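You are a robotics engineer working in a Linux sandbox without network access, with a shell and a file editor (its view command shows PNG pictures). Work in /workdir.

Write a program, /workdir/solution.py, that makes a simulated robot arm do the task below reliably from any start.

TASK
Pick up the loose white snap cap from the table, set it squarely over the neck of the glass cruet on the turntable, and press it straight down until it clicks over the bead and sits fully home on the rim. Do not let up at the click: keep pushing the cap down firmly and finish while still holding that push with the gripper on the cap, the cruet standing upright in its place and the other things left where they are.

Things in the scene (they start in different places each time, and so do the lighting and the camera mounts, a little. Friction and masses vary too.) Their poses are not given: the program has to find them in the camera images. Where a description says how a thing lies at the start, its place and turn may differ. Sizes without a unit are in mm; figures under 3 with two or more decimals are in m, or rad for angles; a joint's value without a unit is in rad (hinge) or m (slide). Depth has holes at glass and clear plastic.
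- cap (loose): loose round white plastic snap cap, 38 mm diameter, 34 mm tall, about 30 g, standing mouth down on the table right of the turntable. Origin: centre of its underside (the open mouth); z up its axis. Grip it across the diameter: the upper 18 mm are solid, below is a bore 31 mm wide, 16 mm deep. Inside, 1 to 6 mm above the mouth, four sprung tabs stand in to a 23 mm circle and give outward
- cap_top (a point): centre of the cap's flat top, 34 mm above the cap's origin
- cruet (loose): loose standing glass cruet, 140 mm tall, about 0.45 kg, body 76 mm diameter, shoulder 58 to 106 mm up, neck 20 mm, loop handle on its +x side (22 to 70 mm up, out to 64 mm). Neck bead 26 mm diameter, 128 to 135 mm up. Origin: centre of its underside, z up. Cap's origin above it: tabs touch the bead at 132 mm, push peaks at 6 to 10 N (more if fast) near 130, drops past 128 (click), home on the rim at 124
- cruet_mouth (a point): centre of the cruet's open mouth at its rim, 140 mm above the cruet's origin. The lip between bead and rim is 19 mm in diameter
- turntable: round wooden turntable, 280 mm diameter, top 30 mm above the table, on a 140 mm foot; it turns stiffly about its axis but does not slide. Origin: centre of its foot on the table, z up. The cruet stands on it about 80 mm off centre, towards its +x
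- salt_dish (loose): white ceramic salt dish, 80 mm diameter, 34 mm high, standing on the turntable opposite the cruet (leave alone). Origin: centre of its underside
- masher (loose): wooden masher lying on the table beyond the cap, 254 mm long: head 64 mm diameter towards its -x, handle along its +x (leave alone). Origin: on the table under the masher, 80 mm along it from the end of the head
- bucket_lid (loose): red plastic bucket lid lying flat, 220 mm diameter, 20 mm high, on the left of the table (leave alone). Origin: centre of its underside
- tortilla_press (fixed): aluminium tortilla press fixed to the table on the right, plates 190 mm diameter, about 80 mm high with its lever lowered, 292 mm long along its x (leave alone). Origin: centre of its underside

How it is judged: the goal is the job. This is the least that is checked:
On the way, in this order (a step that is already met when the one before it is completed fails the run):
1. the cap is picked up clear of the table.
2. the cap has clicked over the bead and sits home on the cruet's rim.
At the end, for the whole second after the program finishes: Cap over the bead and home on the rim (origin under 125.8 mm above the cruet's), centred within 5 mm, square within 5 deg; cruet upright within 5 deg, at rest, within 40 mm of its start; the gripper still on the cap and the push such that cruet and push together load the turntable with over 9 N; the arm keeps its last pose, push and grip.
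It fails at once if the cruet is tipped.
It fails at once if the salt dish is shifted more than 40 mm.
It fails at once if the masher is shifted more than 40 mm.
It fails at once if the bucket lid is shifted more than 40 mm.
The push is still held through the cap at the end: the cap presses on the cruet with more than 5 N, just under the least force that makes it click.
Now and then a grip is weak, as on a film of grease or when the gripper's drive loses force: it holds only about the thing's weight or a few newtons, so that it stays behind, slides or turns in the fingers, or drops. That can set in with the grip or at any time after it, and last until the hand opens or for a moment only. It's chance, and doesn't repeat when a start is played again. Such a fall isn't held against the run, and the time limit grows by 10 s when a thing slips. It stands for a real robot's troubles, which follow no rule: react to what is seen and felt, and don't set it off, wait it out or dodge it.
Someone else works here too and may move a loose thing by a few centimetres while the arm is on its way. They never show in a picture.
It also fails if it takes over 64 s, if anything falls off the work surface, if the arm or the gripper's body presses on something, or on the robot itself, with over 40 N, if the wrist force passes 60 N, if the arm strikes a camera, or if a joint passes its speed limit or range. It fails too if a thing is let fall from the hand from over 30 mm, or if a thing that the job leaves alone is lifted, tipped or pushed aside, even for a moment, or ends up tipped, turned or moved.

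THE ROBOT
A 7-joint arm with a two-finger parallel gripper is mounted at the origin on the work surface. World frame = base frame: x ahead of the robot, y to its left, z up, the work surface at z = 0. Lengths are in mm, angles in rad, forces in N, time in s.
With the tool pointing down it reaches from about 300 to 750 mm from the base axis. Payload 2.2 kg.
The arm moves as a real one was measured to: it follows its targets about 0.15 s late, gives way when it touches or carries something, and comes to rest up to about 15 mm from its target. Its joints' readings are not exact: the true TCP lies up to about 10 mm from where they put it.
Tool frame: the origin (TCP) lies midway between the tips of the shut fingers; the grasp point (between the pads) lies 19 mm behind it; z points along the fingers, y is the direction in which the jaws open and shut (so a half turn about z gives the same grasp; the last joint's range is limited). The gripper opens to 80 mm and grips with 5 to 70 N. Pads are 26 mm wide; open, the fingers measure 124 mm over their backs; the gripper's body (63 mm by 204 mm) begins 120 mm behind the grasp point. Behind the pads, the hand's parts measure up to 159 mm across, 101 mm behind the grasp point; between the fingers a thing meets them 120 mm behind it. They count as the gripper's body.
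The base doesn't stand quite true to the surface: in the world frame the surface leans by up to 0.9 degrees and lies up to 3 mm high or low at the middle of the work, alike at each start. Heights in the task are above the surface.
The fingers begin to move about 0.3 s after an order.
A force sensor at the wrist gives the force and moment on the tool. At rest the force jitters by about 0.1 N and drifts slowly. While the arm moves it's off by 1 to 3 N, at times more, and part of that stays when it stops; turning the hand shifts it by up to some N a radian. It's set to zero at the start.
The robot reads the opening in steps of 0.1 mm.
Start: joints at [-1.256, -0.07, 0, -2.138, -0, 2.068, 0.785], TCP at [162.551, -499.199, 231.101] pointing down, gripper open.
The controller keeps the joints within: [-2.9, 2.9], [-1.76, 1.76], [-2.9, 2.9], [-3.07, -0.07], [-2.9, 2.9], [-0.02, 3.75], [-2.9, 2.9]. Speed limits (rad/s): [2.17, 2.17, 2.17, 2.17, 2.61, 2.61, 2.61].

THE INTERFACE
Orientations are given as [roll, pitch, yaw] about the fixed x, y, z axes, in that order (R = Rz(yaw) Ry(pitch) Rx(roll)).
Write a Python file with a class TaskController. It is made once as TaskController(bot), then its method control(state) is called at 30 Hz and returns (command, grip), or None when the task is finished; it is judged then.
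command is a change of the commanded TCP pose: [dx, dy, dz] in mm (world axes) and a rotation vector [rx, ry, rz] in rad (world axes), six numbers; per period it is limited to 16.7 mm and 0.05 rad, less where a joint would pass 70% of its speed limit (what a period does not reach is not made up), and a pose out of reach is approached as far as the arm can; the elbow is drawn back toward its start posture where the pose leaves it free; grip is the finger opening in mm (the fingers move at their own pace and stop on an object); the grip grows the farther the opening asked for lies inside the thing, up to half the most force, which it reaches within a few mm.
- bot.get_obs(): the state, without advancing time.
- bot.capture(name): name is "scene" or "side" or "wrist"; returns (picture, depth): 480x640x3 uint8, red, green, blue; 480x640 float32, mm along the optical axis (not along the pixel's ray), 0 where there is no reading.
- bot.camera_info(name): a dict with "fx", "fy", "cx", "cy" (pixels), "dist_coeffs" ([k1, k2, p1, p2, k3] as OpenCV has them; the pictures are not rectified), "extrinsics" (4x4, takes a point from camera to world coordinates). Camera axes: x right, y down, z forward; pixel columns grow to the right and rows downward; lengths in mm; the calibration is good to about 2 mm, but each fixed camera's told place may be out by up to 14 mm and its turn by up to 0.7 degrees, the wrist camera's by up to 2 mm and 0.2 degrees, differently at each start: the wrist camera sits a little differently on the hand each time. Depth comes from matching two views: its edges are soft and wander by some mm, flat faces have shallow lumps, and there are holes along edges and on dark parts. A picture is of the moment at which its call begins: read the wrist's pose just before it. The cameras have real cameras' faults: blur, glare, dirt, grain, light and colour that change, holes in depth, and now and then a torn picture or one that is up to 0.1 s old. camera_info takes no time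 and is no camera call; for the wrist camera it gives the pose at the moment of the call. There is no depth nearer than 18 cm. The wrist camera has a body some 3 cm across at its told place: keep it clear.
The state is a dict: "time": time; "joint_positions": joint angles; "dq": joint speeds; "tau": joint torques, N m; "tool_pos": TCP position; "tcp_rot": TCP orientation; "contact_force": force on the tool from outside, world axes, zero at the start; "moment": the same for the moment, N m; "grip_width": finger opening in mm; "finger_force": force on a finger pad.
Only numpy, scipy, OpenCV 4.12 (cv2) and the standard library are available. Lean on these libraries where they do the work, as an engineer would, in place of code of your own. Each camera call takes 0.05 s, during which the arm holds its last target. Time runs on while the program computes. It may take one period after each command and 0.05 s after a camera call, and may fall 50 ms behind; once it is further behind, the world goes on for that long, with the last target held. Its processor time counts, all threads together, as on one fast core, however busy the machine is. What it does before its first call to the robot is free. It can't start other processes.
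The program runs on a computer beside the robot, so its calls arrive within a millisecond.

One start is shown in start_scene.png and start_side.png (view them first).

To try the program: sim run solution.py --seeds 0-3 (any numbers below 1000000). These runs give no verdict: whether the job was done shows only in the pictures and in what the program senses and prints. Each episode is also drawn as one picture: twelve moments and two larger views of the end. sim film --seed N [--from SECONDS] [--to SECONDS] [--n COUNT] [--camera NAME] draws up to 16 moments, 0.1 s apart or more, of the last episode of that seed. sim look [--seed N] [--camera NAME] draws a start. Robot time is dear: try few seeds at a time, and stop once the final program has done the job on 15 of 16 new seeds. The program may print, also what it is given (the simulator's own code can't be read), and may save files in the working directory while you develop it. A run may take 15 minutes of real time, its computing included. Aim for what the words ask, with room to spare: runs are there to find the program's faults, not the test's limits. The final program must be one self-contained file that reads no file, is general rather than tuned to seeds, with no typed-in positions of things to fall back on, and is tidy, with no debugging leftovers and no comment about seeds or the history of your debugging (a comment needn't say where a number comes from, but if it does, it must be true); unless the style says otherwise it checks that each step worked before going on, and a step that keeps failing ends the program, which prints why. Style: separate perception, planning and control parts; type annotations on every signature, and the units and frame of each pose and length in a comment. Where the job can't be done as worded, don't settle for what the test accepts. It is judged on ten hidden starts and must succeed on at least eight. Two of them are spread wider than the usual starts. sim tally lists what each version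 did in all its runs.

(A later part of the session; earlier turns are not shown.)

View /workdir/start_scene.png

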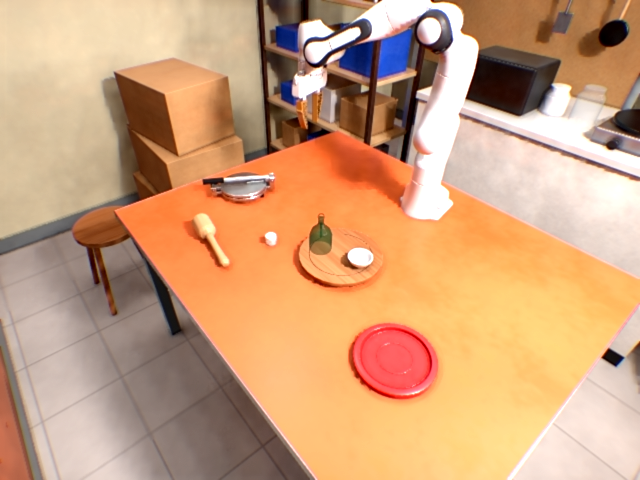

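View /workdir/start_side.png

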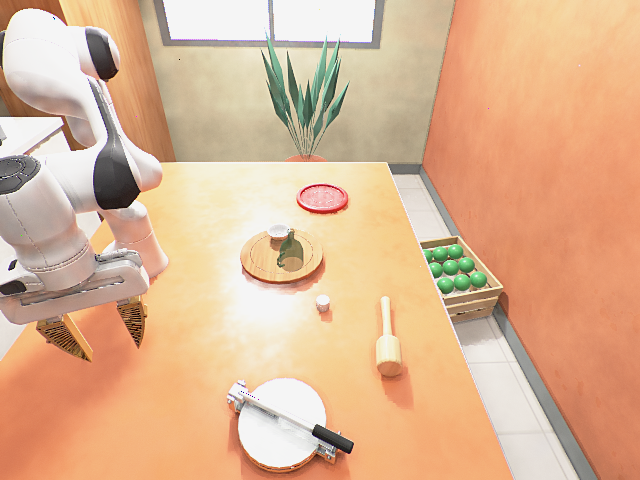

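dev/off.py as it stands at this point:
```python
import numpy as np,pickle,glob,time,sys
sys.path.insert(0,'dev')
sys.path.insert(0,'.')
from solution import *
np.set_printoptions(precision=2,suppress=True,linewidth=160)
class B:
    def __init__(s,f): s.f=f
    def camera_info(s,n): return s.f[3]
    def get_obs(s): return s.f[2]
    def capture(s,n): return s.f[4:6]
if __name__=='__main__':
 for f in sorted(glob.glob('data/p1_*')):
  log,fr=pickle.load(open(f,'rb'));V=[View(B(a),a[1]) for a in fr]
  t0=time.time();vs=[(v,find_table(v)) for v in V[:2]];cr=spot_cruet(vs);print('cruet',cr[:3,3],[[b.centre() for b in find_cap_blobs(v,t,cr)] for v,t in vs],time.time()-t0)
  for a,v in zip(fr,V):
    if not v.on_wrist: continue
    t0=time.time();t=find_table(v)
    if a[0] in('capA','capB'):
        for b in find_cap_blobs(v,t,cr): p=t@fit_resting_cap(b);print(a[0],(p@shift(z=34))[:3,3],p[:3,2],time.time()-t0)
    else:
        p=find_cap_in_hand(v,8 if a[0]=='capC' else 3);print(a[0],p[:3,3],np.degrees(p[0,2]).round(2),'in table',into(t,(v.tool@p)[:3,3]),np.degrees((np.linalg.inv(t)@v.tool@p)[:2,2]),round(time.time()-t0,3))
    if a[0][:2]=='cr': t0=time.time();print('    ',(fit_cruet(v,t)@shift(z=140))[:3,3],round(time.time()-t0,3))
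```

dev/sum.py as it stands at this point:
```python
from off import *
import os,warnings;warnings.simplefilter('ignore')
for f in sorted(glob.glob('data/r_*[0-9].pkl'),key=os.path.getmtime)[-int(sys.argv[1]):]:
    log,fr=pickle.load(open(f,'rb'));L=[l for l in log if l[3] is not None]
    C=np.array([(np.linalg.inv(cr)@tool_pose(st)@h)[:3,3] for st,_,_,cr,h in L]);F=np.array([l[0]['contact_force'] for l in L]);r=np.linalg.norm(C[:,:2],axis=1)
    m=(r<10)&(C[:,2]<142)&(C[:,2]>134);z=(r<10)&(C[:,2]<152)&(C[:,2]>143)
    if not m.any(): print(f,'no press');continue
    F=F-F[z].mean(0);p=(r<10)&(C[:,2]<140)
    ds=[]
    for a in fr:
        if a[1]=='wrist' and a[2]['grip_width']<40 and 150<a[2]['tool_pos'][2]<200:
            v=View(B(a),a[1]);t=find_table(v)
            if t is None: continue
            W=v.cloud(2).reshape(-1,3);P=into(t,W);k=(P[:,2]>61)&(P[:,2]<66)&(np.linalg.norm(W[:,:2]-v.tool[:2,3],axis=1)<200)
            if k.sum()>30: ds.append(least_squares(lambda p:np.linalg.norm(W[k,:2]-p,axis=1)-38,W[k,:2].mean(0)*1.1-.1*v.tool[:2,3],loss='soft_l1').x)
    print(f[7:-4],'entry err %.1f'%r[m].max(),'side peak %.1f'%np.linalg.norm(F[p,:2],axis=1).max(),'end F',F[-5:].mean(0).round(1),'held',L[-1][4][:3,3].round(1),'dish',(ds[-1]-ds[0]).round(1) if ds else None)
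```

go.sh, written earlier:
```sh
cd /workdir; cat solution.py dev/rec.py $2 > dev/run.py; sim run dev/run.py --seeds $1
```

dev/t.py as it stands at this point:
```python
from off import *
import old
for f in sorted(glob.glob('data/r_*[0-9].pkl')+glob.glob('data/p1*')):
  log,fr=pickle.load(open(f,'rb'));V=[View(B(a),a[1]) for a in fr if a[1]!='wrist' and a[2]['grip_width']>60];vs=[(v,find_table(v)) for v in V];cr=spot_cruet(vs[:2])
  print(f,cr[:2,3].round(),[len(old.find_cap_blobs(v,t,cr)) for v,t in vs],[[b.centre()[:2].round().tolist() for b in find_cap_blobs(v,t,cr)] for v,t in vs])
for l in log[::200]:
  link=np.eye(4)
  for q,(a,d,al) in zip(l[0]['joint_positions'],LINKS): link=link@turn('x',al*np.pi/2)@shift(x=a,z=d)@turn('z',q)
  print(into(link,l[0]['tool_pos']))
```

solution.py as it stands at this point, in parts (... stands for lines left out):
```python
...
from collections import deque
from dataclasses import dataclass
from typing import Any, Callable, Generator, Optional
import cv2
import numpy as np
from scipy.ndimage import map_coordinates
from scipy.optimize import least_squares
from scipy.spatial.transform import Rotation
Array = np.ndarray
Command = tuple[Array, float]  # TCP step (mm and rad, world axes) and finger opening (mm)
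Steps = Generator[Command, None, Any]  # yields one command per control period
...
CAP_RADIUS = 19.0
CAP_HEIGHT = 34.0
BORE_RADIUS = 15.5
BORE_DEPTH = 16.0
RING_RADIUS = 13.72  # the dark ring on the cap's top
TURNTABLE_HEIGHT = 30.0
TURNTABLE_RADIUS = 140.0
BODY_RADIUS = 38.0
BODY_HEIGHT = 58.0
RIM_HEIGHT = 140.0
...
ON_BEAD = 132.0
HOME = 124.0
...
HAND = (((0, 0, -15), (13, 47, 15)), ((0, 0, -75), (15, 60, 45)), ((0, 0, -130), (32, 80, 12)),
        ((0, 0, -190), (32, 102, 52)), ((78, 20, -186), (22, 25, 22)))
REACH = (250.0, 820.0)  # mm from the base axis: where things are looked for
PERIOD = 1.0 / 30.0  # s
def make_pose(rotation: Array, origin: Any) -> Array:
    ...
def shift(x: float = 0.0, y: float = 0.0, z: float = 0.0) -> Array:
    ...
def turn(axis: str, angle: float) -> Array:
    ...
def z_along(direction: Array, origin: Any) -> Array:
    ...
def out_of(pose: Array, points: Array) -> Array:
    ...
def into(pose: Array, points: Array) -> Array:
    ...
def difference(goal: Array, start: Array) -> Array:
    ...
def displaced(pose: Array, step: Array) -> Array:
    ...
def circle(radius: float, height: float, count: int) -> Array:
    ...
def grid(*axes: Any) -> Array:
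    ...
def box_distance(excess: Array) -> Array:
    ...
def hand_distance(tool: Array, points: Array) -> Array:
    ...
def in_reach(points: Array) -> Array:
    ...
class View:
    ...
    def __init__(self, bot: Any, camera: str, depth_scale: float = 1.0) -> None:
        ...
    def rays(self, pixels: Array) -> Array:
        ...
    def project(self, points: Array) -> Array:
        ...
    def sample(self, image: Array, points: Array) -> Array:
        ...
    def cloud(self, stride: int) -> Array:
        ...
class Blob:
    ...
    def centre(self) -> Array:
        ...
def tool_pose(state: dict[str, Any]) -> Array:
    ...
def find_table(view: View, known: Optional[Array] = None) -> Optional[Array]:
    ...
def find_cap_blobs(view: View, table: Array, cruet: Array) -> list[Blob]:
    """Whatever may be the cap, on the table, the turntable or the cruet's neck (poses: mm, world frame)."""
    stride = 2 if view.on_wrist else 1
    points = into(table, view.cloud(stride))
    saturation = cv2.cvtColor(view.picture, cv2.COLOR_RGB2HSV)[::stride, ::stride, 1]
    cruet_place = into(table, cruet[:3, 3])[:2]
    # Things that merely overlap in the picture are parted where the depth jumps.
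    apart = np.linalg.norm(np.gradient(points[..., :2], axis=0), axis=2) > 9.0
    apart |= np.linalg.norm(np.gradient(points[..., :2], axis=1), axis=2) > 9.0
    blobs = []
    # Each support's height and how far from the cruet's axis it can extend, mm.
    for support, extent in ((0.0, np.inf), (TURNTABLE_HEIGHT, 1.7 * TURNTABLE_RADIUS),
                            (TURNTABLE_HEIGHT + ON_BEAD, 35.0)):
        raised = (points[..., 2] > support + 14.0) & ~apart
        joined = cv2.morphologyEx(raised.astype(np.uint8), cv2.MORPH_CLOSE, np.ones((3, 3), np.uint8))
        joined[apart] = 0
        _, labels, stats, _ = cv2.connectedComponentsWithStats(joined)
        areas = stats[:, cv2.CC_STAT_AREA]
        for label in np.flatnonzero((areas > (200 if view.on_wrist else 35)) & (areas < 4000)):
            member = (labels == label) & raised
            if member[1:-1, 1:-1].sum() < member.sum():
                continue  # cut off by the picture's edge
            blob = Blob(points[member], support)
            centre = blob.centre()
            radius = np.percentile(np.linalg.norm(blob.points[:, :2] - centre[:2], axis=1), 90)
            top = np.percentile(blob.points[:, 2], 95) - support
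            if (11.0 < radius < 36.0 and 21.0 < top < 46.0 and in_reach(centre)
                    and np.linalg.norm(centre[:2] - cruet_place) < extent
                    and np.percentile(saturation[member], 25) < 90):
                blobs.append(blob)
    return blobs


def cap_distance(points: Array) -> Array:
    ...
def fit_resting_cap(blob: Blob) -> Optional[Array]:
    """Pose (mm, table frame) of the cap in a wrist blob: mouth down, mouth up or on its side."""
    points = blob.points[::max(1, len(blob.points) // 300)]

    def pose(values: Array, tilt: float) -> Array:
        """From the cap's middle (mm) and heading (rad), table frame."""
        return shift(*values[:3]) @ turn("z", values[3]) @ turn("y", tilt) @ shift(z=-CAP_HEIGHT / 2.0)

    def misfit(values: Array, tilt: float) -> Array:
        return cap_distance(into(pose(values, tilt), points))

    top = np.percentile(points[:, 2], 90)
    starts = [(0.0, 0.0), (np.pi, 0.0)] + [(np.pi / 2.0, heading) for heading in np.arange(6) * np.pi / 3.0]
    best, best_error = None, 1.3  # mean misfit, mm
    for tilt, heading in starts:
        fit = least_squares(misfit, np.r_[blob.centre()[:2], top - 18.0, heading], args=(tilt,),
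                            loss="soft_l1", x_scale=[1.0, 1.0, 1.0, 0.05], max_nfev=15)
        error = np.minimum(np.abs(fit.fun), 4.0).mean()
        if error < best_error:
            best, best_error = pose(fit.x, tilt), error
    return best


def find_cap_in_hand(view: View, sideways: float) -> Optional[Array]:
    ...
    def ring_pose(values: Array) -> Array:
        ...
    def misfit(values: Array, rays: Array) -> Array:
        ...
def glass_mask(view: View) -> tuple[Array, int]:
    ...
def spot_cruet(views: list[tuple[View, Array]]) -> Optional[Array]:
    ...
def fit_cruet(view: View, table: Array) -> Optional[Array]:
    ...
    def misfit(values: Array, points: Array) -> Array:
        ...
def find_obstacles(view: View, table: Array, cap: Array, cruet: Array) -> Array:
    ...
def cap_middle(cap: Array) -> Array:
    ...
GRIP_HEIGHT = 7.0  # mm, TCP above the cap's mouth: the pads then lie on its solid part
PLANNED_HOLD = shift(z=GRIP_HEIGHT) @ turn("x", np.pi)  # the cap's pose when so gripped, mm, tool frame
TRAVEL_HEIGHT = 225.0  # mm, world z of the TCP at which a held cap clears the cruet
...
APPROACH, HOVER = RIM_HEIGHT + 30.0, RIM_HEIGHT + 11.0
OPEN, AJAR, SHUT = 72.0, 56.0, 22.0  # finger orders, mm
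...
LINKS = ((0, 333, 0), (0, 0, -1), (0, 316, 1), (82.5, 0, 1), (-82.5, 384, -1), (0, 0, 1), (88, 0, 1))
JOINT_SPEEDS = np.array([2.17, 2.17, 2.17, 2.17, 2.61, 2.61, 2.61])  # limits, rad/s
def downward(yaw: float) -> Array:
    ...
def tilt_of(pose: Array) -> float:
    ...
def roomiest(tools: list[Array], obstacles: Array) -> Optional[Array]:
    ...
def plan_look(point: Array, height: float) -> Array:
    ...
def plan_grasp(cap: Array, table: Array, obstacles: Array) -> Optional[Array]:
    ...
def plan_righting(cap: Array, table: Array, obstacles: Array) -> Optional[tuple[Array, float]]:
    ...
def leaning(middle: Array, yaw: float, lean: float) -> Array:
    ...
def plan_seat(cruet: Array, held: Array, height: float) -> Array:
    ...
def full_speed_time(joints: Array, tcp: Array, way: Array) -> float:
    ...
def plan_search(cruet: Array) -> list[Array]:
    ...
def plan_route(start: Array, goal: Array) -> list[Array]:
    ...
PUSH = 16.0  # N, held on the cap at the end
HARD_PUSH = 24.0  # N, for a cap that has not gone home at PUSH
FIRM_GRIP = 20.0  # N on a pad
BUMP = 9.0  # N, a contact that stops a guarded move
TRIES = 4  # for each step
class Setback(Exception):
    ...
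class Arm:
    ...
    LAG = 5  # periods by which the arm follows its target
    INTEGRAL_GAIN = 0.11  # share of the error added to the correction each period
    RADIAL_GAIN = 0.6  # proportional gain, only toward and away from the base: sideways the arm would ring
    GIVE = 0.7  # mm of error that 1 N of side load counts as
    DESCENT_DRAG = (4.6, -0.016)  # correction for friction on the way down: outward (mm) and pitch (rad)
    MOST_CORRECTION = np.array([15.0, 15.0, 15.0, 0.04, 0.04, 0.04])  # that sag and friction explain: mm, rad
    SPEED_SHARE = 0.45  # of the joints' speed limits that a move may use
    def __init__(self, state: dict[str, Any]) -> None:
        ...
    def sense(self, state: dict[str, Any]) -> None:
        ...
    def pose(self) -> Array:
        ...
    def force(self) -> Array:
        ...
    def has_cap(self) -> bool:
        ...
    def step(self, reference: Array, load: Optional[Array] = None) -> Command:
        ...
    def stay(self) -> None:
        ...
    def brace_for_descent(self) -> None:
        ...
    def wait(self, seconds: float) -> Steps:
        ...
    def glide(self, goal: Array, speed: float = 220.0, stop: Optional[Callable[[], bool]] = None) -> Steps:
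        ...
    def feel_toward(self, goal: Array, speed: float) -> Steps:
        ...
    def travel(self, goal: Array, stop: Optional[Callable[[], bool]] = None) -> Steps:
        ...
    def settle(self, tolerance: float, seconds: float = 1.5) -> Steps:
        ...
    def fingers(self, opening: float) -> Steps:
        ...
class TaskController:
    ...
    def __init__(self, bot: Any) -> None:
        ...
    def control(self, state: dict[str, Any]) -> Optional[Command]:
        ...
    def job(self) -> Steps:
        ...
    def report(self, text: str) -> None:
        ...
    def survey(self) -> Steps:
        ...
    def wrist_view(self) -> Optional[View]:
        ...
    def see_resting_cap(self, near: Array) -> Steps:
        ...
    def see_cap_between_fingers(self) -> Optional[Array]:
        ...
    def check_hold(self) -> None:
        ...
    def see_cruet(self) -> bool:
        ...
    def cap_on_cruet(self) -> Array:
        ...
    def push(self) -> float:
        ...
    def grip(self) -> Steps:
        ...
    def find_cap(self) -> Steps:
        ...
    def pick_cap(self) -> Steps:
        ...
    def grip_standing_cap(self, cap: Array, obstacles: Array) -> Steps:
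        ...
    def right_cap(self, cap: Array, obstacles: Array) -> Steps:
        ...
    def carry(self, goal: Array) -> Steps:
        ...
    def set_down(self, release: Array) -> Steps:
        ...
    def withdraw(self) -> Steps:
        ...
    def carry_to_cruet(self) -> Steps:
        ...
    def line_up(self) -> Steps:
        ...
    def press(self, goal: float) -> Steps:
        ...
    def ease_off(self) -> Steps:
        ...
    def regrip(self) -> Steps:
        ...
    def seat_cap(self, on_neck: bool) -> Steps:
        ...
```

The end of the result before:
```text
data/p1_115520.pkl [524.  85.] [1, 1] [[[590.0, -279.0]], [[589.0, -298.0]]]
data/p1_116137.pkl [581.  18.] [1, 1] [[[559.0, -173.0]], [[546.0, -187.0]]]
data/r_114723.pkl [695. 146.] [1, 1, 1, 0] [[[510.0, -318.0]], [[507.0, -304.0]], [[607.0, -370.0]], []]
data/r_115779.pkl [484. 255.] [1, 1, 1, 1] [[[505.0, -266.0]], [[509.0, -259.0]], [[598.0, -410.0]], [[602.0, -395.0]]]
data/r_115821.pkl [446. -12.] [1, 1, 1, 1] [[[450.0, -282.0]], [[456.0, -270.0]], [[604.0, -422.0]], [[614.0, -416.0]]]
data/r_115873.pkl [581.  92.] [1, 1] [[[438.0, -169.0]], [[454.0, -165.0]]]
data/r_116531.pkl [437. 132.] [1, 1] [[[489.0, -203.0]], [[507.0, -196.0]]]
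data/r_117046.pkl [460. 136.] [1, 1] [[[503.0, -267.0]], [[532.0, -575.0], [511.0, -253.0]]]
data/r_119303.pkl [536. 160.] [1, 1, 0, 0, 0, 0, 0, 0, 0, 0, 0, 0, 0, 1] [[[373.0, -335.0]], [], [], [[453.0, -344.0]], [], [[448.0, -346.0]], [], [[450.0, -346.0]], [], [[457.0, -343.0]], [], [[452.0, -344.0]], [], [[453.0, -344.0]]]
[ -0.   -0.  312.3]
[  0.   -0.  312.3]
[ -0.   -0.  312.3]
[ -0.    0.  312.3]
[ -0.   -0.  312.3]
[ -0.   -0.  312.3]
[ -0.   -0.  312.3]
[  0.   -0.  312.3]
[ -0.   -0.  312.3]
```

```bash
cd /workdir; sed -i 's/axis=2) > 9.0/axis=2) > 11.0/; s/view.on_wrist else 35)/view.on_wrist else 28)/' solution.py; python3 dev/t.py | head -9; cat > dev/t2.py <<'E'
from off import *
for f in sorted(glob.glob('data/r_*[0-9].pkl')):
  log,fr=pickle.load(open(f,'rb'));cr=log[-1][3];o=[]
  for a in fr:
    if a[1]!='wrist' or a[2]['tool_pos'][2]<40: continue
    v=View(B(a),a[1]);t=find_table(v)
    for b in find_cap_blobs(v,t,cr):
        p=fit_resting_cap(b);o.append((int(v.tool[2,3]),int(b.support),len(b.points),None if p is None else round(float(np.minimum(abs(cap_distance(into(p,b.points))),4).mean()),2)))
  print(f,o)
E
python3 dev/t2.py
cat > dev/bias.py <<'E'
_fc=fit_cruet;_on=[True]
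def fit_cruet(v,t):
    c=_fc(v,t)
    return c@shift(2.5,3.0) if c is not None and _on[0] else c
def _hook(s,st,c):
    if st['contact_force'][2]>4.5 and st['tool_pos'][2]>150: _on[0]=False
    return c
TaskController.hook=_hook
E
bash dev/go.sh 8 dev/drop.py; bash dev/go.sh 11-12 dev/bias.py; python3 dev/sum.py 3
```

```text
data/p1_115520.pkl [524.  85.] [1, 1] [[[588.0, -282.0]], [[589.0, -297.0]]]
data/p1_116137.pkl [581.  18.] [1, 1] [[[558.0, -173.0]], [[546.0, -184.0]]]
data/r_114723.pkl [695. 146.] [1, 1, 1, 0] [[[510.0, -317.0]], [[507.0, -304.0]], [[607.0, -370.0]], []]
data/r_115779.pkl [484. 255.] [1, 1, 1, 1] [[[505.0, -265.0]], [[508.0, -261.0]], [[598.0, -409.0]], [[603.0, -397.0]]]
data/r_115821.pkl [446. -12.] [1, 1, 1, 1] [[[450.0, -281.0]], [[457.0, -272.0]], [[604.0, -422.0]], [[612.0, -418.0]]]
data/r_115873.pkl [581.  92.] [1, 1] [[[438.0, -168.0]], [[453.0, -165.0]]]
data/r_116531.pkl [437. 132.] [1, 1] [[[488.0, -203.0]], [[505.0, -197.0]]]
data/r_117046.pkl [460. 136.] [1, 1] [[[503.0, -265.0]], [[535.0, -574.0], [510.0, -254.0]]]
data/r_119303.pkl [536. 160.] [1, 1, 0, 0, 0, 0, 0, 0, 0, 0, 0, 0, 0, 1] [[[373.0, -335.0]], [[391.0, -308.0]], [], [[453.0, -345.0]], [], [[448.0, -347.0]], [], [[449.0, -348.0]], [], [[456.0, -343.0]], [], [[452.0, -345.0]], [], [[452.0, -346.0]]]
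data/r_114723.pkl [(127, 0, 861, 0.59), (57, 0, 1449, 0.53), (127, 0, 829, 0.89), (124, 0, 928, 0.74), (124, 0, 895, 0.59), (57, 0, 1436, 0.5), (213, 30, 354, None), (213, 30, 357, None), (195, 30, 413, None), (195, 162, 355, 0.83), (195, 30, 406, None), (195, 162, 350, 0.85), (164, 30, 328, None), (164, 30, 334, None)]
data/r_115779.pkl [(115, 0, 938, 0.6), (56, 0, 1467, 0.57), (111, 0, 979, 0.6), (57, 0, 1444, 0.54), (57, 0, 1219, None), (195, 162, 455, 1.3), (195, 162, 447, None), (194, 162, 438, None), (194, 162, 447, None)]
data/r_115821.pkl [(130, 0, 833, 0.61), (54, 0, 1466, 0.52), (127, 0, 832, 0.63), (55, 0, 1432, 0.54), (55, 0, 570, 1.2), (190, 162, 379, 0.73), (190, 162, 372, 0.64)]
data/r_115873.pkl [(127, 0, 876, 0.59), (57, 0, 1472, 0.54), (191, 162, 411, 1.16), (191, 162, 356, 0.91)]
data/r_116531.pkl [(131, 0, 859, 0.62), (51, 0, 1503, 0.51), (185, 162, 256, 0.71), (186, 162, 258, 0.34)]
data/r_117046.pkl [(120, 0, 926, 0.6), (51, 0, 1512, 0.55), (189, 162, 454, None), (188, 162, 357, 0.71)]
data/r_119303.pkl [(124, 0, 893, 0.59), (56, 0, 1448, 0.51), (128, 0, 898, 0.68), (124, 0, 1016, 0.66), (126, 0, 804, 0.6), (55, 0, 1438, 0.55)]
seed 8: ran (70.78 s, 1.3 s of it while the program computed)
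  peaks (forces smoothed over 0.04 s; joint_speed as a share of its limit): {'wrist_N': 15.35, 'joint_speed': 0.7}; upsets: ['cap was moved 16 mm at 3.0 s']
  printed:
    INJECT drop 8.3083
      8.7 s  setback: the cap slipped out of the hand
     12.2 s  the cap has toppled: turning it over
     25.4 s  the cap has toppled: turning it over
     31.2 s  setback: the cap slipped out of the hand
     36.3 s  the cap has toppled: turning it over
    rec 119303
     69.4 s  cap 122.7 mm up, 1.6 mm off centre, 0.3 deg off square, push 15.6 N
     69.4 s  the cap is home; holding the push
    rec 119303
seed 8 drawn, picture: /workdir/pics/film_19_8.png
1 run
seed 11: ran (23.46 s, 0.46 s of it while the program computed)
  peaks (forces smoothed over 0.04 s; joint_speed as a share of its limit): {'wrist_N': 15.85, 'joint_speed': 0.41}
  printed:
     22.2 s  cap 123.0 mm up, 1.3 mm off centre, 0.0 deg off square, push 15.9 N
     22.2 s  the cap is home; holding the push
    rec 114844
seed 12: ran (22.62 s, 0.42 s of it while the program computed)
  peaks (forces smoothed over 0.04 s; joint_speed as a share of its limit): {'wrist_N': 15.45, 'joint_speed': 0.36}
  printed:
     21.3 s  cap 122.6 mm up, 1.0 mm off centre, 0.2 deg off square, push 15.8 N
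     21.3 s  the cap is home; holding the push
    rec 116022
seed 11 drawn, picture: /workdir/pics/film_21_11.png
seed 12 drawn, picture: /workdir/pics/film_21_12.png
2 run
119303 entry err 0.1 side peak 2.1 end F [-1.2 -0.  15.5] held [ 0.8 -0.   5.9] dish [-0.8  0.2]
114844 entry err 0.8 side peak 3.1 end F [-1.  -0.1 15.9] held [0.2 1.2 5. ] dish [-0.8  0.1]
116022 entry err 0.6 side peak 2.2 end F [-0.9 -0.2 15.7] held [ 0.2  0.3 11.7] dish [-0.7  0.4]
```

```bash
cd /workdir; sed -i 's/None, 1.3  # mean/None, 1.1  # mean/' solution.py; python3 - <<'E'
import pickle,numpy as np
np.set_printoptions(precision=1,suppress=True,linewidth=150)
for id,a,b in (('119303',28.5,31.4),('116022',5.5,9.5)):
  log,_=pickle.load(open('/workdir/data/r_%s.pkl'%id,'rb'))
  dq=np.array([l[0]['dq'] for l in log]);k=abs(dq).max(1).argmax();print('peak',log[k][0]['time'],dq[k],log[k][0]['joint_positions'])
  for st,ref,co,_,h in log[::5]:
    if a<st['time']<b: print('%.2f'%st['time'],ref[:3,3],st['tool_pos']-ref[:3,3],co[:3],st['contact_force'],round(st['grip_width'],1),round(st['finger_force'],1),h[:3,3])
E
sim film --seed 8 --from 28.5 --to 32 --n 8 --camera wrist
```

```text
peak 44.0917 [-0.  -0.1  0.1 -0.3  1.8  0.5 -1.7] [-0.6  0.  -0.1 -2.6  0.5  2.7 -0.4]
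28.56 [ 376.3 -317.7   43.9] [ 0.1 -1.6  9.3] [ 4.   0.5 -1. ] [ 1.  -0.2 -0.3] 71.9 0.0 [ 2.5 -0.1  5.4]
28.73 [ 376.3 -317.7   32.1] [ 0.5 -0.3 16.5] [ 3.9  1.  -2.7] [ 0.9 -0.2  0.1] 71.9 0.0 [ 2.5 -0.1  5.4]
28.89 [ 376.3 -317.7   21.4] [ 0.4  0.6 13. ] [ 3.6  0.8 -3.7] [ 1.9 -0.3 -0.6] 71.9 0.0 [ 2.5 -0.1  5.4]
29.06 [ 376.3 -317.7   17. ] [-1.   0.5  3. ] [ 4.   0.3 -3.7] [ 1.3 -0.5 -1.4] 71.9 0.0 [ 2.5 -0.1  5.4]
29.23 [ 376.3 -317.7   16.8] [-1.5 -0.1 -2.7] [ 4.8  0.2 -2.2] [ 0.9  0.2 -1.1] 71.9 0.0 [ 2.5 -0.1  5.4]
29.39 [ 376.3 -317.7   16.8] [ 1.  -1.1 -1.5] [ 5.   0.7 -1. ] [ 0.8 -0.3 -0.5] 71.9 0.0 [ 2.5 -0.1  5.4]
29.56 [ 376.3 -317.7   16.8] [ 2.1 -0.9 -1.1] [ 3.9  1.4 -0.2] [ 1.1  0.  -0.4] 71.9 0.0 [ 2.5 -0.1  5.4]
29.73 [ 376.3 -317.7   16.8] [ 2.2 -0.7 -1. ] [2.6 1.9 0.5] [ 0.8 -0.1 -0.3] 71.9 0.0 [ 2.5 -0.1  5.4]
29.89 [ 376.3 -317.7   16.8] [ 1.9 -0.9 -0.8] [1.6 2.4 1. ] [ 0.9 -0.3 -0.3] 71.9 0.0 [ 2.5 -0.1  5.4]
30.06 [ 376.3 -317.7   16.8] [ 1.8 -1.  -0.8] [1.6 2.4 1. ] [ 1.  -0.1 -0.3] 71.9 0.0 [ 2.5 -0.1  5.4]
30.23 [ 376.3 -317.7   16.8] [ 1.8 -0.9 -0.7] [1.6 2.4 1. ] [ 1.  -0.1 -0.4] 70.8 0.0 [ 2.5 -0.1  5.4]
30.39 [ 376.3 -317.7   16.8] [ 1.8 -0.9 -0.6] [1.6 2.4 1. ] [ 0.9 -0.2 -0.3] 56.3 0.0 [ 2.5 -0.1  5.4]
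30.56 [ 376.3 -317.7   16.8] [ 1.8 -0.9 -0.5] [1.6 2.4 1. ] [ 1.1 -0.1 -0.3] 39.7 0.0 [ 2.5 -0.1  5.4]
30.73 [ 376.3 -317.7   16.8] [ 1.8 -0.9 -0.5] [1.6 2.4 1. ] [ 1.   0.1 -0.7] 34.8 35.0 [ 2.5 -0.1  5.4]
30.89 [ 376.3 -317.7   25. ] [ 1.8 -0.9 -8.6] [0.4 3.  1.3] [ 1.  -0.1 -0.5] 37.3 1.3 [ 2.5 -0.1  5.4]
31.06 [ 376.3 -317.7   49.9] [  2.5  -1.8 -31.7] [0.4 3.  1.3] [ 1.2  0.3 -1.9] 37.4 1.0 [ 2.5 -0.1  5.4]
31.23 [ 376.3 -317.7   61.9] [  4.3  -3.2 -23.5] [0.4 3.  1.3] [ 0.4  0.1 -0.4] 26.5 0.0 [ 2.5 -0.1  5.4]
31.39 [ 376.3 -317.7   61.9] [ 7.4 -3.4 -0.3] [0.4 3.  1.3] [ 1.7 -0.1  1.5] 22.2 0.0 [ 2.5 -0.1  5.4]
peak 8.6917 [ 0.  -0.7  0.   0.2 -0.  -0.9 -0. ] [-0.8  0.1  0.  -2.2 -0.   2.4  0.1]
5.62 [ 383.2 -366.    49.1] [ 0.5 -1.3  6.2] [ 0.7 -3.4  3.6] [ 0.  -0.  -0.1] 71.9 0.0 [0. 0. 7.]
5.79 [ 383.4 -365.9   41.6] [-0.5 -0.4 12.2] [ 0.5 -2.9  2. ] [0.3 0.  0.5] 71.9 0.0 [0. 0. 7.]
5.96 [ 383.7 -365.7   32.5] [-2.2  1.4 14.7] [ 1.  -3.3  0.3] [-0.1  0.1  0.5] 71.9 0.0 [0. 0. 7.]
6.12 [ 383.9 -365.6   23.4] [-1.6  1.1 12.7] [ 1.7 -3.8 -1.4] [-0.3 -0.7  0.9] 71.9 0.0 [0. 0. 7.]
6.29 [ 384.1 -365.5   15.7] [-1.5  0.9  8.2] [ 2.5 -4.5 -2.4] [-0.7  0.2  0.4] 71.9 0.0 [0. 0. 7.]
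6.46 [ 384.3 -365.4   10.6] [-1.3  1.   4. ] [ 3.3 -5.3 -1.9] [ 0.3 -0.3 -0.4] 71.9 0.0 [0. 0. 7.]
6.62 [ 384.3 -365.3    8.3] [-0.5  0.5  1.4] [ 3.9 -5.9 -1.2] [ 0.1 -0.3 -0. ] 71.9 0.0 [0. 0. 7.]
6.79 [ 384.3 -365.3    8. ] [ 0.4 -0.5  0.3] [ 3.8 -5.8 -0.9] [0.1 0.1 0.3] 71.9 0.0 [0. 0. 7.]
6.96 [ 384.3 -365.3    8. ] [ 0.4 -0.7  0.2] [ 3.4 -5.3 -1.1] [0.1 0.1 0.3] 71.9 0.0 [0. 0. 7.]
7.17 [ 384.3 -365.3    8. ] [ 0.3 -0.7  0.2] [ 3.4 -5.3 -1.1] [ 0.1 -0.1  0.3] 71.9 0.0 [0. 0. 7.]
7.34 [ 384.3 -365.3    8. ] [ 0.2 -0.8  0.2] [ 3.4 -5.3 -1.1] [ 0.1 -0.1  0.4] 71.9 0.0 [0. 0. 7.]
7.51 [ 384.3 -365.3    8. ] [ 0.1 -0.9  0.2] [ 3.4 -5.3 -1.1] [ 0.2 -0.1  0.5] 59.6 0.0 [0. 0. 7.]
7.67 [ 384.3 -365.3    8. ] [ 0.1 -0.9  0.2] [ 3.4 -5.3 -1.1] [ 0.1 -0.2  0.4] 43.0 0.0 [0. 0. 7.]
7.84 [ 384.3 -365.3    8. ] [ 0.1 -0.9  0.2] [ 3.4 -5.3 -1.1] [-0.1 -0.1  0.7] 34.9 35.0 [0. 0. 7.]
8.06 [ 384.3 -365.3   10.7] [ 0.  -0.9 -2.6] [ 3.4 -4.8 -1.2] [ 0.1 -0.1  1.3] 34.9 35.0 [0.5 0.3 6. ]
8.22 [ 384.3 -365.3   32.2] [  0.4  -1.3 -23.8] [ 3.4 -4.6 -1.2] [-0.3  0.6 -0.7] 34.9 35.0 [0.5 0.3 6. ]
8.39 [ 384.3 -365.3   77.1] [  6.9  -7.8 -58. ] [ 3.4 -4.6 -1.2] [ 0.6 -0.6 -2.1] 34.9 35.0 [0.5 0.3 6. ]
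8.56 [ 384.3 -365.3  134.2] [ 12.1 -14.5 -74.4] [ 3.4 -4.6 -1.2] [-0.8 -0.1 -1.6] 34.9 35.0 [0.5 0.3 6. ]
8.72 [ 384.3 -365.3  185.8] [ 11.9 -16.4 -61.4] [ 3.4 -4.6 -1.2] [ 0.4  0.3 -0.3] 34.9 35.0 [0.5 0.3 6. ]
8.89 [ 384.3 -365.3  216.9] [  7.7 -13.5 -33.1] [ 3.4 -4.6 -1.2] [-0.  -0.9  1.5] 34.9 35.0 [0.5 0.3 6. ]
9.06 [ 384.3 -365.3  225. ] [  4.5 -10.7  -7.5] [ 3.1 -3.9 -1.3] [0.7 0.6 2. ] 34.9 35.0 [0.5 0.3 6. ]
9.22 [ 384.5 -364.   225. ] [ 1.5 -9.3 -1.8] [ 2.4 -2.2 -1.2] [ 0.  -0.5 -0. ] 34.9 35.0 [0.5 0.3 6. ]
9.39 [ 386.4 -352.   225. ] [ -1.7 -18.1  -2.8] [ 2.3 -0.9 -0.6] [-0.3 -0.4 -0.1] 34.9 35.0 [0.5 0.3 6. ]
picture: /workdir/pics/part_2_8.png
```

```bash
cd /workdir; cat > dev/weak.py <<'E'
def _hook(s,st,c):
    if c is None: return c
    w=getattr(s,'w',0)
    if w==0 and s.arm.has_cap() and np.linalg.norm(s.cap_on_cruet()[:3,3]-[0,0,130])<4: s.w=w=1;print('INJECT weak',st['time'])
    if w==1 and c[1]>40: s.w=w=2
    return (c[0],37.0) if w==1 else c
TaskController.hook=_hook
E
bash dev/go.sh 13 dev/weak.py; python3 dev/sum.py 1; awk 'length>120' solution.py; wc -l solution.py
```

```bash
cd /workdir; sed -n '/--- planning/,$p' solution.py | head -470
```

```text
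seed 13: ran (40.59 s, 0.36 s of it while the program computed)
  peaks (forces smoothed over 0.04 s; joint_speed as a share of its limit): {'wrist_N': 15.37, 'joint_speed': 0.62}; upsets: ['cap was moved 32 mm at 1.7 s']
  printed:
    INJECT weak 19.425
     21.8 s  cap 130.3 mm up, 1.7 mm off centre, 3.8 deg off square, push 4.6 N
     21.8 s  the cap slipped in the fingers: gripping it again
     30.8 s  cap 123.9 mm up, 4.5 mm off centre, 4.9 deg off square, push 15.1 N
     30.8 s  the cap slipped in the fingers: gripping it again
     39.3 s  cap 122.8 mm up, 1.0 mm off centre, 0.3 deg off square, push 15.3 N
     39.3 s  the cap is home; holding the push
    rec 117550
seed 13 drawn, picture: /workdir/pics/film_22_13.png
1 run
117550 entry err 5.3 side peak 2.6 end F [-0.4 -0.3 15.4] held [7.8 1.6 8.4] dish [-0.9 -0.8]
996 solution.py
```

```text
# ------------------------------------------------------------------------------------ planning

GRIP_HEIGHT = 7.0  # mm, TCP above the cap's mouth: the pads then lie on its solid part
PLANNED_HOLD = shift(z=GRIP_HEIGHT) @ turn("x", np.pi)  # the cap's pose when so gripped, mm, tool frame
TRAVEL_HEIGHT = 225.0  # mm, world z of the TCP at which a held cap clears the cruet
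# Heights of the cap's origin in the cruet frame, mm: where the straight descent begins, and the last look.
APPROACH, HOVER = RIM_HEIGHT + 30.0, RIM_HEIGHT + 11.0
OPEN, AJAR, SHUT = 72.0, 56.0, 22.0  # finger orders, mm
# The arm's links as modified Denavit-Hartenberg rows: a (mm), d (mm), alpha (quarter turns).
LINKS = ((0, 333, 0), (0, 0, -1), (0, 316, 1), (82.5, 0, 1), (-82.5, 384, -1), (0, 0, 1), (88, 0, 1))
JOINT_SPEEDS = np.array([2.17, 2.17, 2.17, 2.17, 2.61, 2.61, 2.61])  # limits, rad/s


def downward(yaw: float) -> Array:
    """Tool orientation pointing down a frame's z axis, with this yaw (rad) about it."""
    return turn("z", yaw) @ turn("x", np.pi)


def tilt_of(pose: Array) -> float:
    """Angle (rad) between a pose's z axis and its parent frame's."""
    return float(np.arccos(np.clip(pose[2, 2], -1.0, 1.0)))


def roomiest(tools: list[Array], obstacles: Array) -> Optional[Array]:
    """The tool pose (mm, world frame) with room for the hand and the least yaw; None if none has room."""
    best, best_score = None, -np.inf
    for tool in tools:
        yaw = np.arctan2(tool[0, 1], -tool[1, 1])
        wrist = yaw - np.arctan2(tool[1, 3], tool[0, 3])
        room = hand_distance(tool, obstacles).min()
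        score = min(room, 20.0) - 4.0 * abs(yaw)
        if room > 3.0 and -1.6 < wrist < 2.2 and score > best_score:
            best, best_score = tool, score
    return best


def plan_look(point: Array, height: float) -> Array:
    """Tool pose (mm, world frame), height mm above a world point, that shows it clear of the fingers."""
    return shift(*point) @ shift(x=-25.0, z=height) @ downward(0.0)


def plan_grasp(cap: Array, table: Array, obstacles: Array) -> Optional[Array]:
    """Tool pose for gripping the standing cap from above (all mm, world frame)."""
    centre = make_pose(table[:3, :3], cap[:3, 3]) @ shift(z=GRIP_HEIGHT)
    return roomiest([centre @ downward(yaw) for yaw in np.linspace(-1.5, 1.5, 13)], obstacles)


def plan_righting(cap: Array, table: Array, obstacles: Array) -> Optional[tuple[Array, float]]:
    """Tool pose for gripping a toppled cap (all mm, world frame), and the lean (rad) to set it down with.

    Gripped leaning over its top and set down leaning the other way, the cap makes a quarter turn.
    Where there is no room to lean, it is gripped from above and only moved.
    """
    middle = make_pose(table[:3, :3], cap_middle(cap))
    axis = cap[:3, 2] @ table[:3, :3]
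    headings = np.arange(8) * np.pi / 4.0 if axis[2] < -0.7 else [np.arctan2(axis[1], axis[0])]
    for lean in (np.pi / 4.0, 0.0):
        grasp = roomiest([leaning(middle, heading + flip, sign * lean)
                          for heading in headings for flip, sign in ((0.0, 1.0), (np.pi, -1.0))], obstacles)
        if grasp is not None:
            return grasp, float(np.sign(grasp[2, 0]) * lean)
    return None


def leaning(middle: Array, yaw: float, lean: float) -> Array:
    """Tool pose about a level frame in the cap's middle (mm, world frame), leaning (rad) about the jaws' axis."""
    return middle @ turn("z", yaw) @ turn("y", lean) @ downward(0.0) @ shift(z=6.0)


def plan_seat(cruet: Array, held: Array, height: float) -> Array:
    """Tool pose (mm, world frame) that has the held cap (tool frame) square on the cruet's axis at this height."""
    return cruet @ shift(z=height) @ np.linalg.inv(held)


def full_speed_time(joints: Array, tcp: Array, way: Array) -> float:
    """Time (s) a move (mm and rad, world axes) takes at the joints' speed limits, judged at this posture.

    joints are the angles (rad) and tcp the TCP's place (mm, world frame) there.
    """
    link, columns = np.eye(4), []
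    for angle, (a, d, alpha) in zip(joints, LINKS):
        link = link @ turn("x", alpha * np.pi / 2.0) @ shift(x=a, z=d) @ turn("z", angle)
        columns.append(np.r_[np.cross(link[:3, 2], tcp - link[:3, 3]), link[:3, 2]])
    return float(np.abs(np.linalg.pinv(np.array(columns).T) @ way / JOINT_SPEEDS).max())


def plan_search(cruet: Array) -> list[Array]:
    """Points above the rim's height to look at, over the cruet and to either side of it (all mm, world frame)."""
    above = out_of(cruet, np.array([0.0, 0.0, RIM_HEIGHT + 20.0]))
    bearing, radius = np.arctan2(above[1], above[0]), np.mean(REACH)
    return [above] + [np.array([radius * np.cos(bearing + angle), radius * np.sin(bearing + angle), above[2]])
                      for angle in (-0.65, 0.65)]


def plan_route(start: Array, goal: Array) -> list[Array]:
    """Tool poses (mm, world frame) that lead up, over everything on the way, and down to the goal."""
    height = TRAVEL_HEIGHT if np.linalg.norm(goal[:2, 3] - start[:2, 3]) > 25.0 else goal[2, 3] + 20.0
    route = [shift(z=max(min(height, TRAVEL_HEIGHT) - pose[2, 3], 0.0)) @ pose for pose in (start, goal)] + [goal]
    return [pose for last, pose in zip([start] + route, route) if np.abs(pose - last).max() > 0.01]


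# ------------------------------------------------------------------------------------- control

PUSH = 16.0  # N, held on the cap at the end
HARD_PUSH = 24.0  # N, for a cap that has not gone home at PUSH
FIRM_GRIP = 20.0  # N on a pad
BUMP = 9.0  # N, a contact that stops a guarded move
TRIES = 4  # for each step


class Setback(Exception):
    """A step did not work; the job can be taken up again from finding the cap."""


class Arm:
    """Makes the TCP follow a reference pose, integrating away the arm's sag and joint friction."""

    LAG = 5  # periods by which the arm follows its target
    INTEGRAL_GAIN = 0.11  # share of the error added to the correction each period
    RADIAL_GAIN = 0.6  # proportional gain, only toward and away from the base: sideways the arm would ring
    GIVE = 0.7  # mm of error that 1 N of side load counts as
    DESCENT_DRAG = (4.6, -0.016)  # correction for friction on the way down: outward (mm) and pitch (rad)
    MOST_CORRECTION = np.array([15.0, 15.0, 15.0, 0.04, 0.04, 0.04])  # that sag and friction explain: mm, rad
    SPEED_SHARE = 0.45  # of the joints' speed limits that a move may use

    def __init__(self, state: dict[str, Any]) -> None:
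        self.state = state
        self.reference = tool_pose(state)  # where the TCP should be, mm, world frame
        self.target = self.reference  # what has been commanded, mm, world frame
        # The integral and the proportional part of the way from reference to target, mm and rad, world axes.
        self.correction, self.nudge = np.zeros(6), np.zeros(6)
        self.opening = OPEN  # mm
        self.past = deque([self.reference], self.LAG)
        self.forces = deque([state["contact_force"]], 4)

    def sense(self, state: dict[str, Any]) -> None:
        self.state = state
        self.forces.append(state["contact_force"])

    def pose(self) -> Array:
        """Measured tool pose, mm, world frame."""
        return tool_pose(self.state)

    def force(self) -> Array:
        """Smoothed force on the tool, N, world axes."""
        return np.mean(self.forces, axis=0)

    def has_cap(self) -> bool:
        """Whether the fingers are stopped by something of the cap's width."""
        return self.opening == SHUT and 29.0 < self.state["grip_width"] < 41.0

    def step(self, reference: Array, load: Optional[Array] = None) -> Command:
        """One period's command toward a pose (mm, world frame).

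        While pressing, load is the contact force (N, world axes). Height is then left to the caller,
        and once in contact the hand yields sideways so that it does not drag the cruet or the turntable.
        """
        error = difference(self.past[0], self.pose())
        recent = difference(reference, self.past[0])
        if np.linalg.norm(recent[:3]) > 12.0 or np.linalg.norm(recent[3:]) > 0.03:
            error[:] = 0.0  # at speed the error is mostly lag
        radial = reference[:2, 3] / np.linalg.norm(reference[:2, 3])
        self.nudge[:2] += 0.6 * (self.RADIAL_GAIN * (error[:2] @ radial) * radial - self.nudge[:2])
        if load is not None:
            error[2] = 0.0
            if load[2] > 3.0 and np.linalg.norm(error[:2]) < 4.0:
                error[:2] = self.GIVE * load[:2] + 0.1 * error[:2]
        self.correction += self.INTEGRAL_GAIN * error / max(1.0, np.linalg.norm(error[:3]) / 3.0)
        self.correction[:3] += 0.025 * np.tanh(error[:3] / 0.4)  # works small errors through stiction
        # Any more is motion that was commanded but that the robot's controller dropped.
        excess = self.correction - self.correction.clip(-self.MOST_CORRECTION, self.MOST_CORRECTION)
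        self.correction, self.target = self.correction - excess, displaced(self.target, -excess)
        self.reference = reference
        self.past.append(reference)
        command = difference(displaced(reference, self.correction + self.nudge), self.target)
        command /= max(1.0, np.linalg.norm(command[:3]) / 16.0, np.linalg.norm(command[3:]) / 0.045)
        self.target = displaced(self.target, command)
        return command, self.opening

    def stay(self) -> None:
        """Make the measured pose the reference, leaving the target as it is."""
        self.reference = self.pose()
        self.past = deque([self.reference], self.LAG)
        self.correction, self.nudge = difference(self.target, self.reference), np.zeros(6)

    def brace_for_descent(self) -> None:
        """Preset the correction so that joint friction does not bend a descent toward the base."""
        outward = np.r_[self.reference[:2, 3] / np.linalg.norm(self.reference[:2, 3]), 0.0]
        across = np.cross([0.0, 0.0, 1.0], outward)
        self.correction[:3] += (self.DESCENT_DRAG[0] - self.correction[:3] @ outward) * outward
        self.correction[3:] += (self.DESCENT_DRAG[1] - self.correction[3:] @ across) * across

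    def wait(self, seconds: float) -> Steps:
        """Keep the present target."""
        for _ in range(round(seconds / PERIOD)):
            yield np.zeros(6), self.opening

    def glide(self, goal: Array, speed: float = 220.0, stop: Optional[Callable[[], bool]] = None) -> Steps:
        """Go straight to a pose (mm, world frame) at up to this mean speed (mm/s); False if stop() cut in."""
        start = self.reference
        way = difference(goal, start)
        length = np.linalg.norm(way[:3])
        seconds = max(length / speed, np.sqrt(length / 160.0), np.linalg.norm(way[3:]) / 0.6, 0.1)
        phase = 0.0
        while phase < 1.0:
            if stop is not None and stop():
                return False
            slope = 30.0 * (phase * (1.0 - phase)) ** 2
            needed = slope * full_speed_time(self.state["joint_positions"], self.state["tool_pos"], way)
            phase = min(1.0, phase + PERIOD / max(seconds, needed / self.SPEED_SHARE))
            yield self.step(displaced(start, way * phase ** 3 * (10.0 - 15.0 * phase + 6.0 * phase ** 2)))
        return True

    def feel_toward(self, goal: Array, speed: float) -> Steps:
        """Glide down to a pose (mm, world frame; mm/s); on a contact stay there and return False."""
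        if np.linalg.norm(goal[:2, 3] - self.reference[:2, 3]) < 8.0:
            self.brace_for_descent()
        before = self.force()
        arrived = yield from self.glide(goal, speed, lambda: np.linalg.norm(self.force() - before) > BUMP)
        if not arrived:
            yield from self.glide(self.pose())
        return arrived

    def travel(self, goal: Array, stop: Optional[Callable[[], bool]] = None) -> Steps:
        """Go to a pose (mm, world frame) by way of the travel height; False if stop() cut in."""
        for pose in plan_route(self.reference, goal):
            if not (yield from self.glide(pose, stop=stop)):
                return False
        return True

    def settle(self, tolerance: float, seconds: float = 1.5) -> Steps:
        """Servo until the TCP rests within tolerance (mm) of the reference, or the time is up."""
        recent: deque[Array] = deque(maxlen=5)
        for _ in range(round(seconds / PERIOD)):
            yield self.step(self.reference)
            recent.append(self.pose()[:3, 3])
            still = len(recent) == recent.maxlen and np.linalg.norm(recent[-1] - recent[0]) < 0.3 * tolerance
            if still and np.linalg.norm(recent[-1] - self.reference[:3, 3]) < tolerance:
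                return

    def fingers(self, opening: float) -> Steps:
        """Order an opening (mm) and wait until the fingers have stopped."""
        self.opening = opening
        yield from self.wait(0.45)
        for _ in range(15):
            width = self.state["grip_width"]
            yield from self.wait(0.1)
            if abs(self.state["grip_width"] - width) < 0.25:
                return


class TaskController:
    """Runs the job's steps in turn, checks each, and takes the job up again after a setback."""

    def __init__(self, bot: Any) -> None:
        self.bot = bot
        self.arm = Arm(bot.get_obs())
        self.table: Optional[Array] = None  # pose as the wrist camera last saw it, mm, world frame
        self.cruet: Optional[Array] = None  # pose, mm, world frame
        self.depth_scale = 1.0  # corrects the wrist camera's depth
        self.unloaded = np.zeros(3)  # force reading just before contact, N, world axes
        self.held = PLANNED_HOLD  # the gripped cap's pose, mm, tool frame
        # Where the cap first stood (level pose of its middle) and the points around it, mm, world frame.
        self.free_spot: Optional[tuple[Array, Array]] = None
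        self.steps = self.job()

    def control(self, state: dict[str, Any]) -> Optional[Command]:
        self.arm.sense(state)
        return next(self.steps, None)

    def job(self) -> Steps:
        for _ in range(TRIES):
            try:
                on_neck = yield from self.pick_cap()
                if not on_neck:
                    yield from self.carry_to_cruet()
                yield from self.seat_cap(on_neck)
                return
            except Setback as setback:
                self.report(f"setback: {setback}")
                yield from self.withdraw()
        self.report(f"giving up after these {TRIES} setbacks")

    def report(self, text: str) -> None:
        print(f"{self.arm.state['time']:5.1f} s  {text}")

    # Looking.

    def survey(self) -> Steps:
        """Place the cruet roughly with the fixed cameras; return where the cap may be (mm, world frame)."""
        places: list[Array] = []
        for _ in range(3):
            views = [View(self.bot, camera) for camera in ("side", "scene")]
            levelled = [(view, table) for view in views if (table := find_table(view)) is not None]
            cruet = spot_cruet(levelled)
            self.cruet = self.cruet if cruet is None else cruet
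            if self.cruet is not None:
                places = [out_of(table, blob.centre()) for view, table in levelled
                          for blob in find_cap_blobs(view, table, self.cruet)]
            if places:
                break
            yield from self.arm.wait(0.1)
        if self.cruet is None:
            raise Setback("the fixed cameras do not show the cruet")
        return sorted(places, key=lambda place: -sum(np.linalg.norm(place - other) < 45.0 for other in places))

    def wrist_view(self) -> Optional[View]:
        """Take a wrist picture and update the table's pose from it; None if it does not show the table."""
        view = View(self.bot, "wrist", self.depth_scale)
        table = find_table(view, self.table)
        if table is None:
            return None
        self.table = table
        return view

    def see_resting_cap(self, near: Array) -> Steps:
        """The pose of the cap nearest a point and the obstacles around it (all mm, world frame), or None."""
        for _ in range(2):
            yield from self.arm.settle(4.0, 0.7)
            view = self.wrist_view()
            blobs = [] if view is None else find_cap_blobs(view, self.table, self.cruet)
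            for blob in sorted(blobs, key=lambda blob: np.linalg.norm(out_of(self.table, blob.centre()) - near)):
                fit = fit_resting_cap(blob)
                if fit is not None:
                    cap = self.table @ fit
                    return cap, find_obstacles(view, self.table, cap, self.cruet)
        return None

    def see_cap_between_fingers(self) -> Optional[Array]:
        """Pose (mm, tool frame) of the cap standing between the open fingers, or None.

        Its ring gives the true distance of the surface it stands on, which sets the depth scale.
        """
        for _ in range(3):
            view = self.wrist_view()
            cap = None if view is None else find_cap_in_hand(view, 12.0)
            if cap is not None:
                eye, base = into(self.table, np.array([view.camera[:3, 3], (view.tool @ cap)[:3, 3]]))[:, 2]
                if abs(base) < 5.0:
                    self.depth_scale *= (eye - base) / eye
                return cap
        return None

    def check_hold(self) -> None:
        """Make sure that the cap is still held, and update its pose in the hand if the camera shows it."""
        if not self.arm.has_cap():
            raise Setback("the cap is not in the hand")
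        for _ in range(3):
            cap = find_cap_in_hand(View(self.bot, "wrist"), 3.0)
            if cap is not None:
                self.held = cap
                return
        self.report("the cap's top is not visible: keeping its last pose in the hand")

    def see_cruet(self) -> bool:
        """Update the cruet's pose from the wrist camera; False if it does not show it."""
        for _ in range(3):
            view = self.wrist_view()
            cruet = None if view is None else fit_cruet(view, self.table)
            if cruet is not None:
                self.cruet = cruet
                return True
        return False

    def cap_on_cruet(self) -> Array:
        """The held cap's pose, mm, cruet frame."""
        return np.linalg.inv(self.cruet) @ self.arm.pose() @ self.held

    def push(self) -> float:
        """How hard the hand bears down along the cruet's axis, N."""
        return float((self.arm.force() - self.unloaded) @ self.cruet[:3, 2])

    # Fetching the cap.

    def grip(self) -> Steps:
        """Close the fingers on the cap, afresh if the pads report a weak hold."""
        for attempt in range(TRIES - 1):
            if attempt:
                self.report("the grip is weak: gripping again")
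                yield from self.arm.fingers(AJAR)
            self.unloaded = self.arm.force()
            yield from self.arm.fingers(SHUT)
            if not self.arm.has_cap() or self.arm.state["finger_force"] > FIRM_GRIP:
                return

    def find_cap(self) -> Steps:
        """Bring the wrist camera over the cap; return its pose and the obstacles (mm, world frame)."""
        places = yield from self.survey()
        sighting = None if places else (yield from self.see_resting_cap(self.arm.reference[:3, 3]))
        if sighting is not None:
            places = [cap_middle(sighting[0])]
        for place in places[:3] + plan_search(self.cruet):
            for _ in range(3):
                beside_cruet = np.linalg.norm(place[:2] - self.cruet[:2, 3]) < 150.0
                height = max(TRAVEL_HEIGHT - place[2], 110.0) if beside_cruet else 110.0
                yield from self.arm.travel(plan_look(place, height))
                sighting = yield from self.see_resting_cap(place)
                if sighting is None:
                    break
                if np.linalg.norm(cap_middle(sighting[0]) - place) < 70.0:
                    return sighting
                place = cap_middle(sighting[0])
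        raise Setback("no camera shows the cap")

    def pick_cap(self) -> Steps:
        """Grip the standing cap, righting it first if it has toppled; return whether it is on the neck."""
        cap, obstacles = yield from self.find_cap()
        if self.free_spot is None:
            self.free_spot = make_pose(self.table[:3, :3], cap_middle(cap)), obstacles
        for _ in range(TRIES + 1):
            if tilt_of(cap) > 0.5:
                yield from self.right_cap(cap, obstacles)
                place = self.free_spot[0][:3, 3]
            elif (yield from self.grip_standing_cap(cap, obstacles)):
                return self.cap_on_cruet()[2, 3] > HOME - 10.0
            else:
                place = cap_middle(cap)
            yield from self.arm.glide(shift(z=place[2] + 80.0 - self.arm.reference[2, 3]) @ self.arm.reference)
            if tilt_of(cap) > 0.5:
                yield from self.arm.glide(plan_look(place, 110.0))
            cap, obstacles = (yield from self.see_resting_cap(place)) or (yield from self.find_cap())
        raise Setback("the fingers could not be brought around the cap")

    def grip_standing_cap(self, cap: Array, obstacles: Array) -> Steps:
        """Close the fingers on the cap (mm, world frame); False if it is no longer where it was seen."""
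        grasp = plan_grasp(cap, self.table, obstacles)
        if grasp is None:
            raise Setback("there is no room for the fingers around the cap")
        yield from self.arm.glide(grasp @ shift(z=-CAP_HEIGHT - 14.0))
        sighting = yield from self.see_resting_cap(cap_middle(cap))
        if sighting is None or np.linalg.norm(sighting[0][:3, 3] - cap[:3, 3]) > 8.0:
            self.report("the cap is not where it was: looking again")
            return False
        grasp = shift(*(sighting[0] - cap)[:3, 3]) @ grasp
        if not (yield from self.arm.feel_toward(grasp, 30.0)):
            self.report("the fingers touched something: looking again")
            return False
        yield from self.arm.settle(1.5, 1.0)
        self.held = PLANNED_HOLD
        seen = self.see_cap_between_fingers()
        if seen is not None and np.linalg.norm(seen[:2, 3]) > 3.5:
            yield from self.arm.glide(self.arm.pose() @ shift(*seen[:2, 3]))
            yield from self.arm.settle(1.5, 1.0)
        yield from self.grip()
        self.check_hold()
        return True

    def right_cap(self, cap: Array, obstacles: Array) -> Steps:
        """Take a toppled cap (mm, world frame) to the free spot, turning it toward standing mouth down."""
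        self.report("the cap has toppled: turning it over")
        plan = plan_righting(cap, self.table, obstacles)
        if plan is None:
            raise Setback("there is no room for the fingers around the toppled cap")
        grasp, lean = plan
        spot, surroundings = self.free_spot
        release = roomiest([leaning(spot, yaw, lean) for yaw in np.linspace(-1.5, 1.5, 13)], surroundings)
        if release is None:
            raise Setback("there is no room to turn the cap over")
        yield from self.arm.glide(shift(z=self.arm.reference[2, 3] - grasp[2, 3]) @ grasp)
        for height, speed in ((35.0, 110.0), (0.0, 40.0)):
            if not (yield from self.arm.feel_toward(shift(z=height) @ grasp, speed)):
                raise Setback("the hand touched something on its way to the toppled cap")
            yield from self.arm.settle(2.0, 0.7)
        yield from self.grip()
        yield from self.carry(shift(z=30.0) @ release)
        yield from self.set_down(release)

    def carry(self, goal: Array) -> Steps:
        """Travel to a tool pose (mm, world frame), stopping if the cap is lost."""
        if not (yield from self.arm.travel(goal, lambda: not self.arm.has_cap())):
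```

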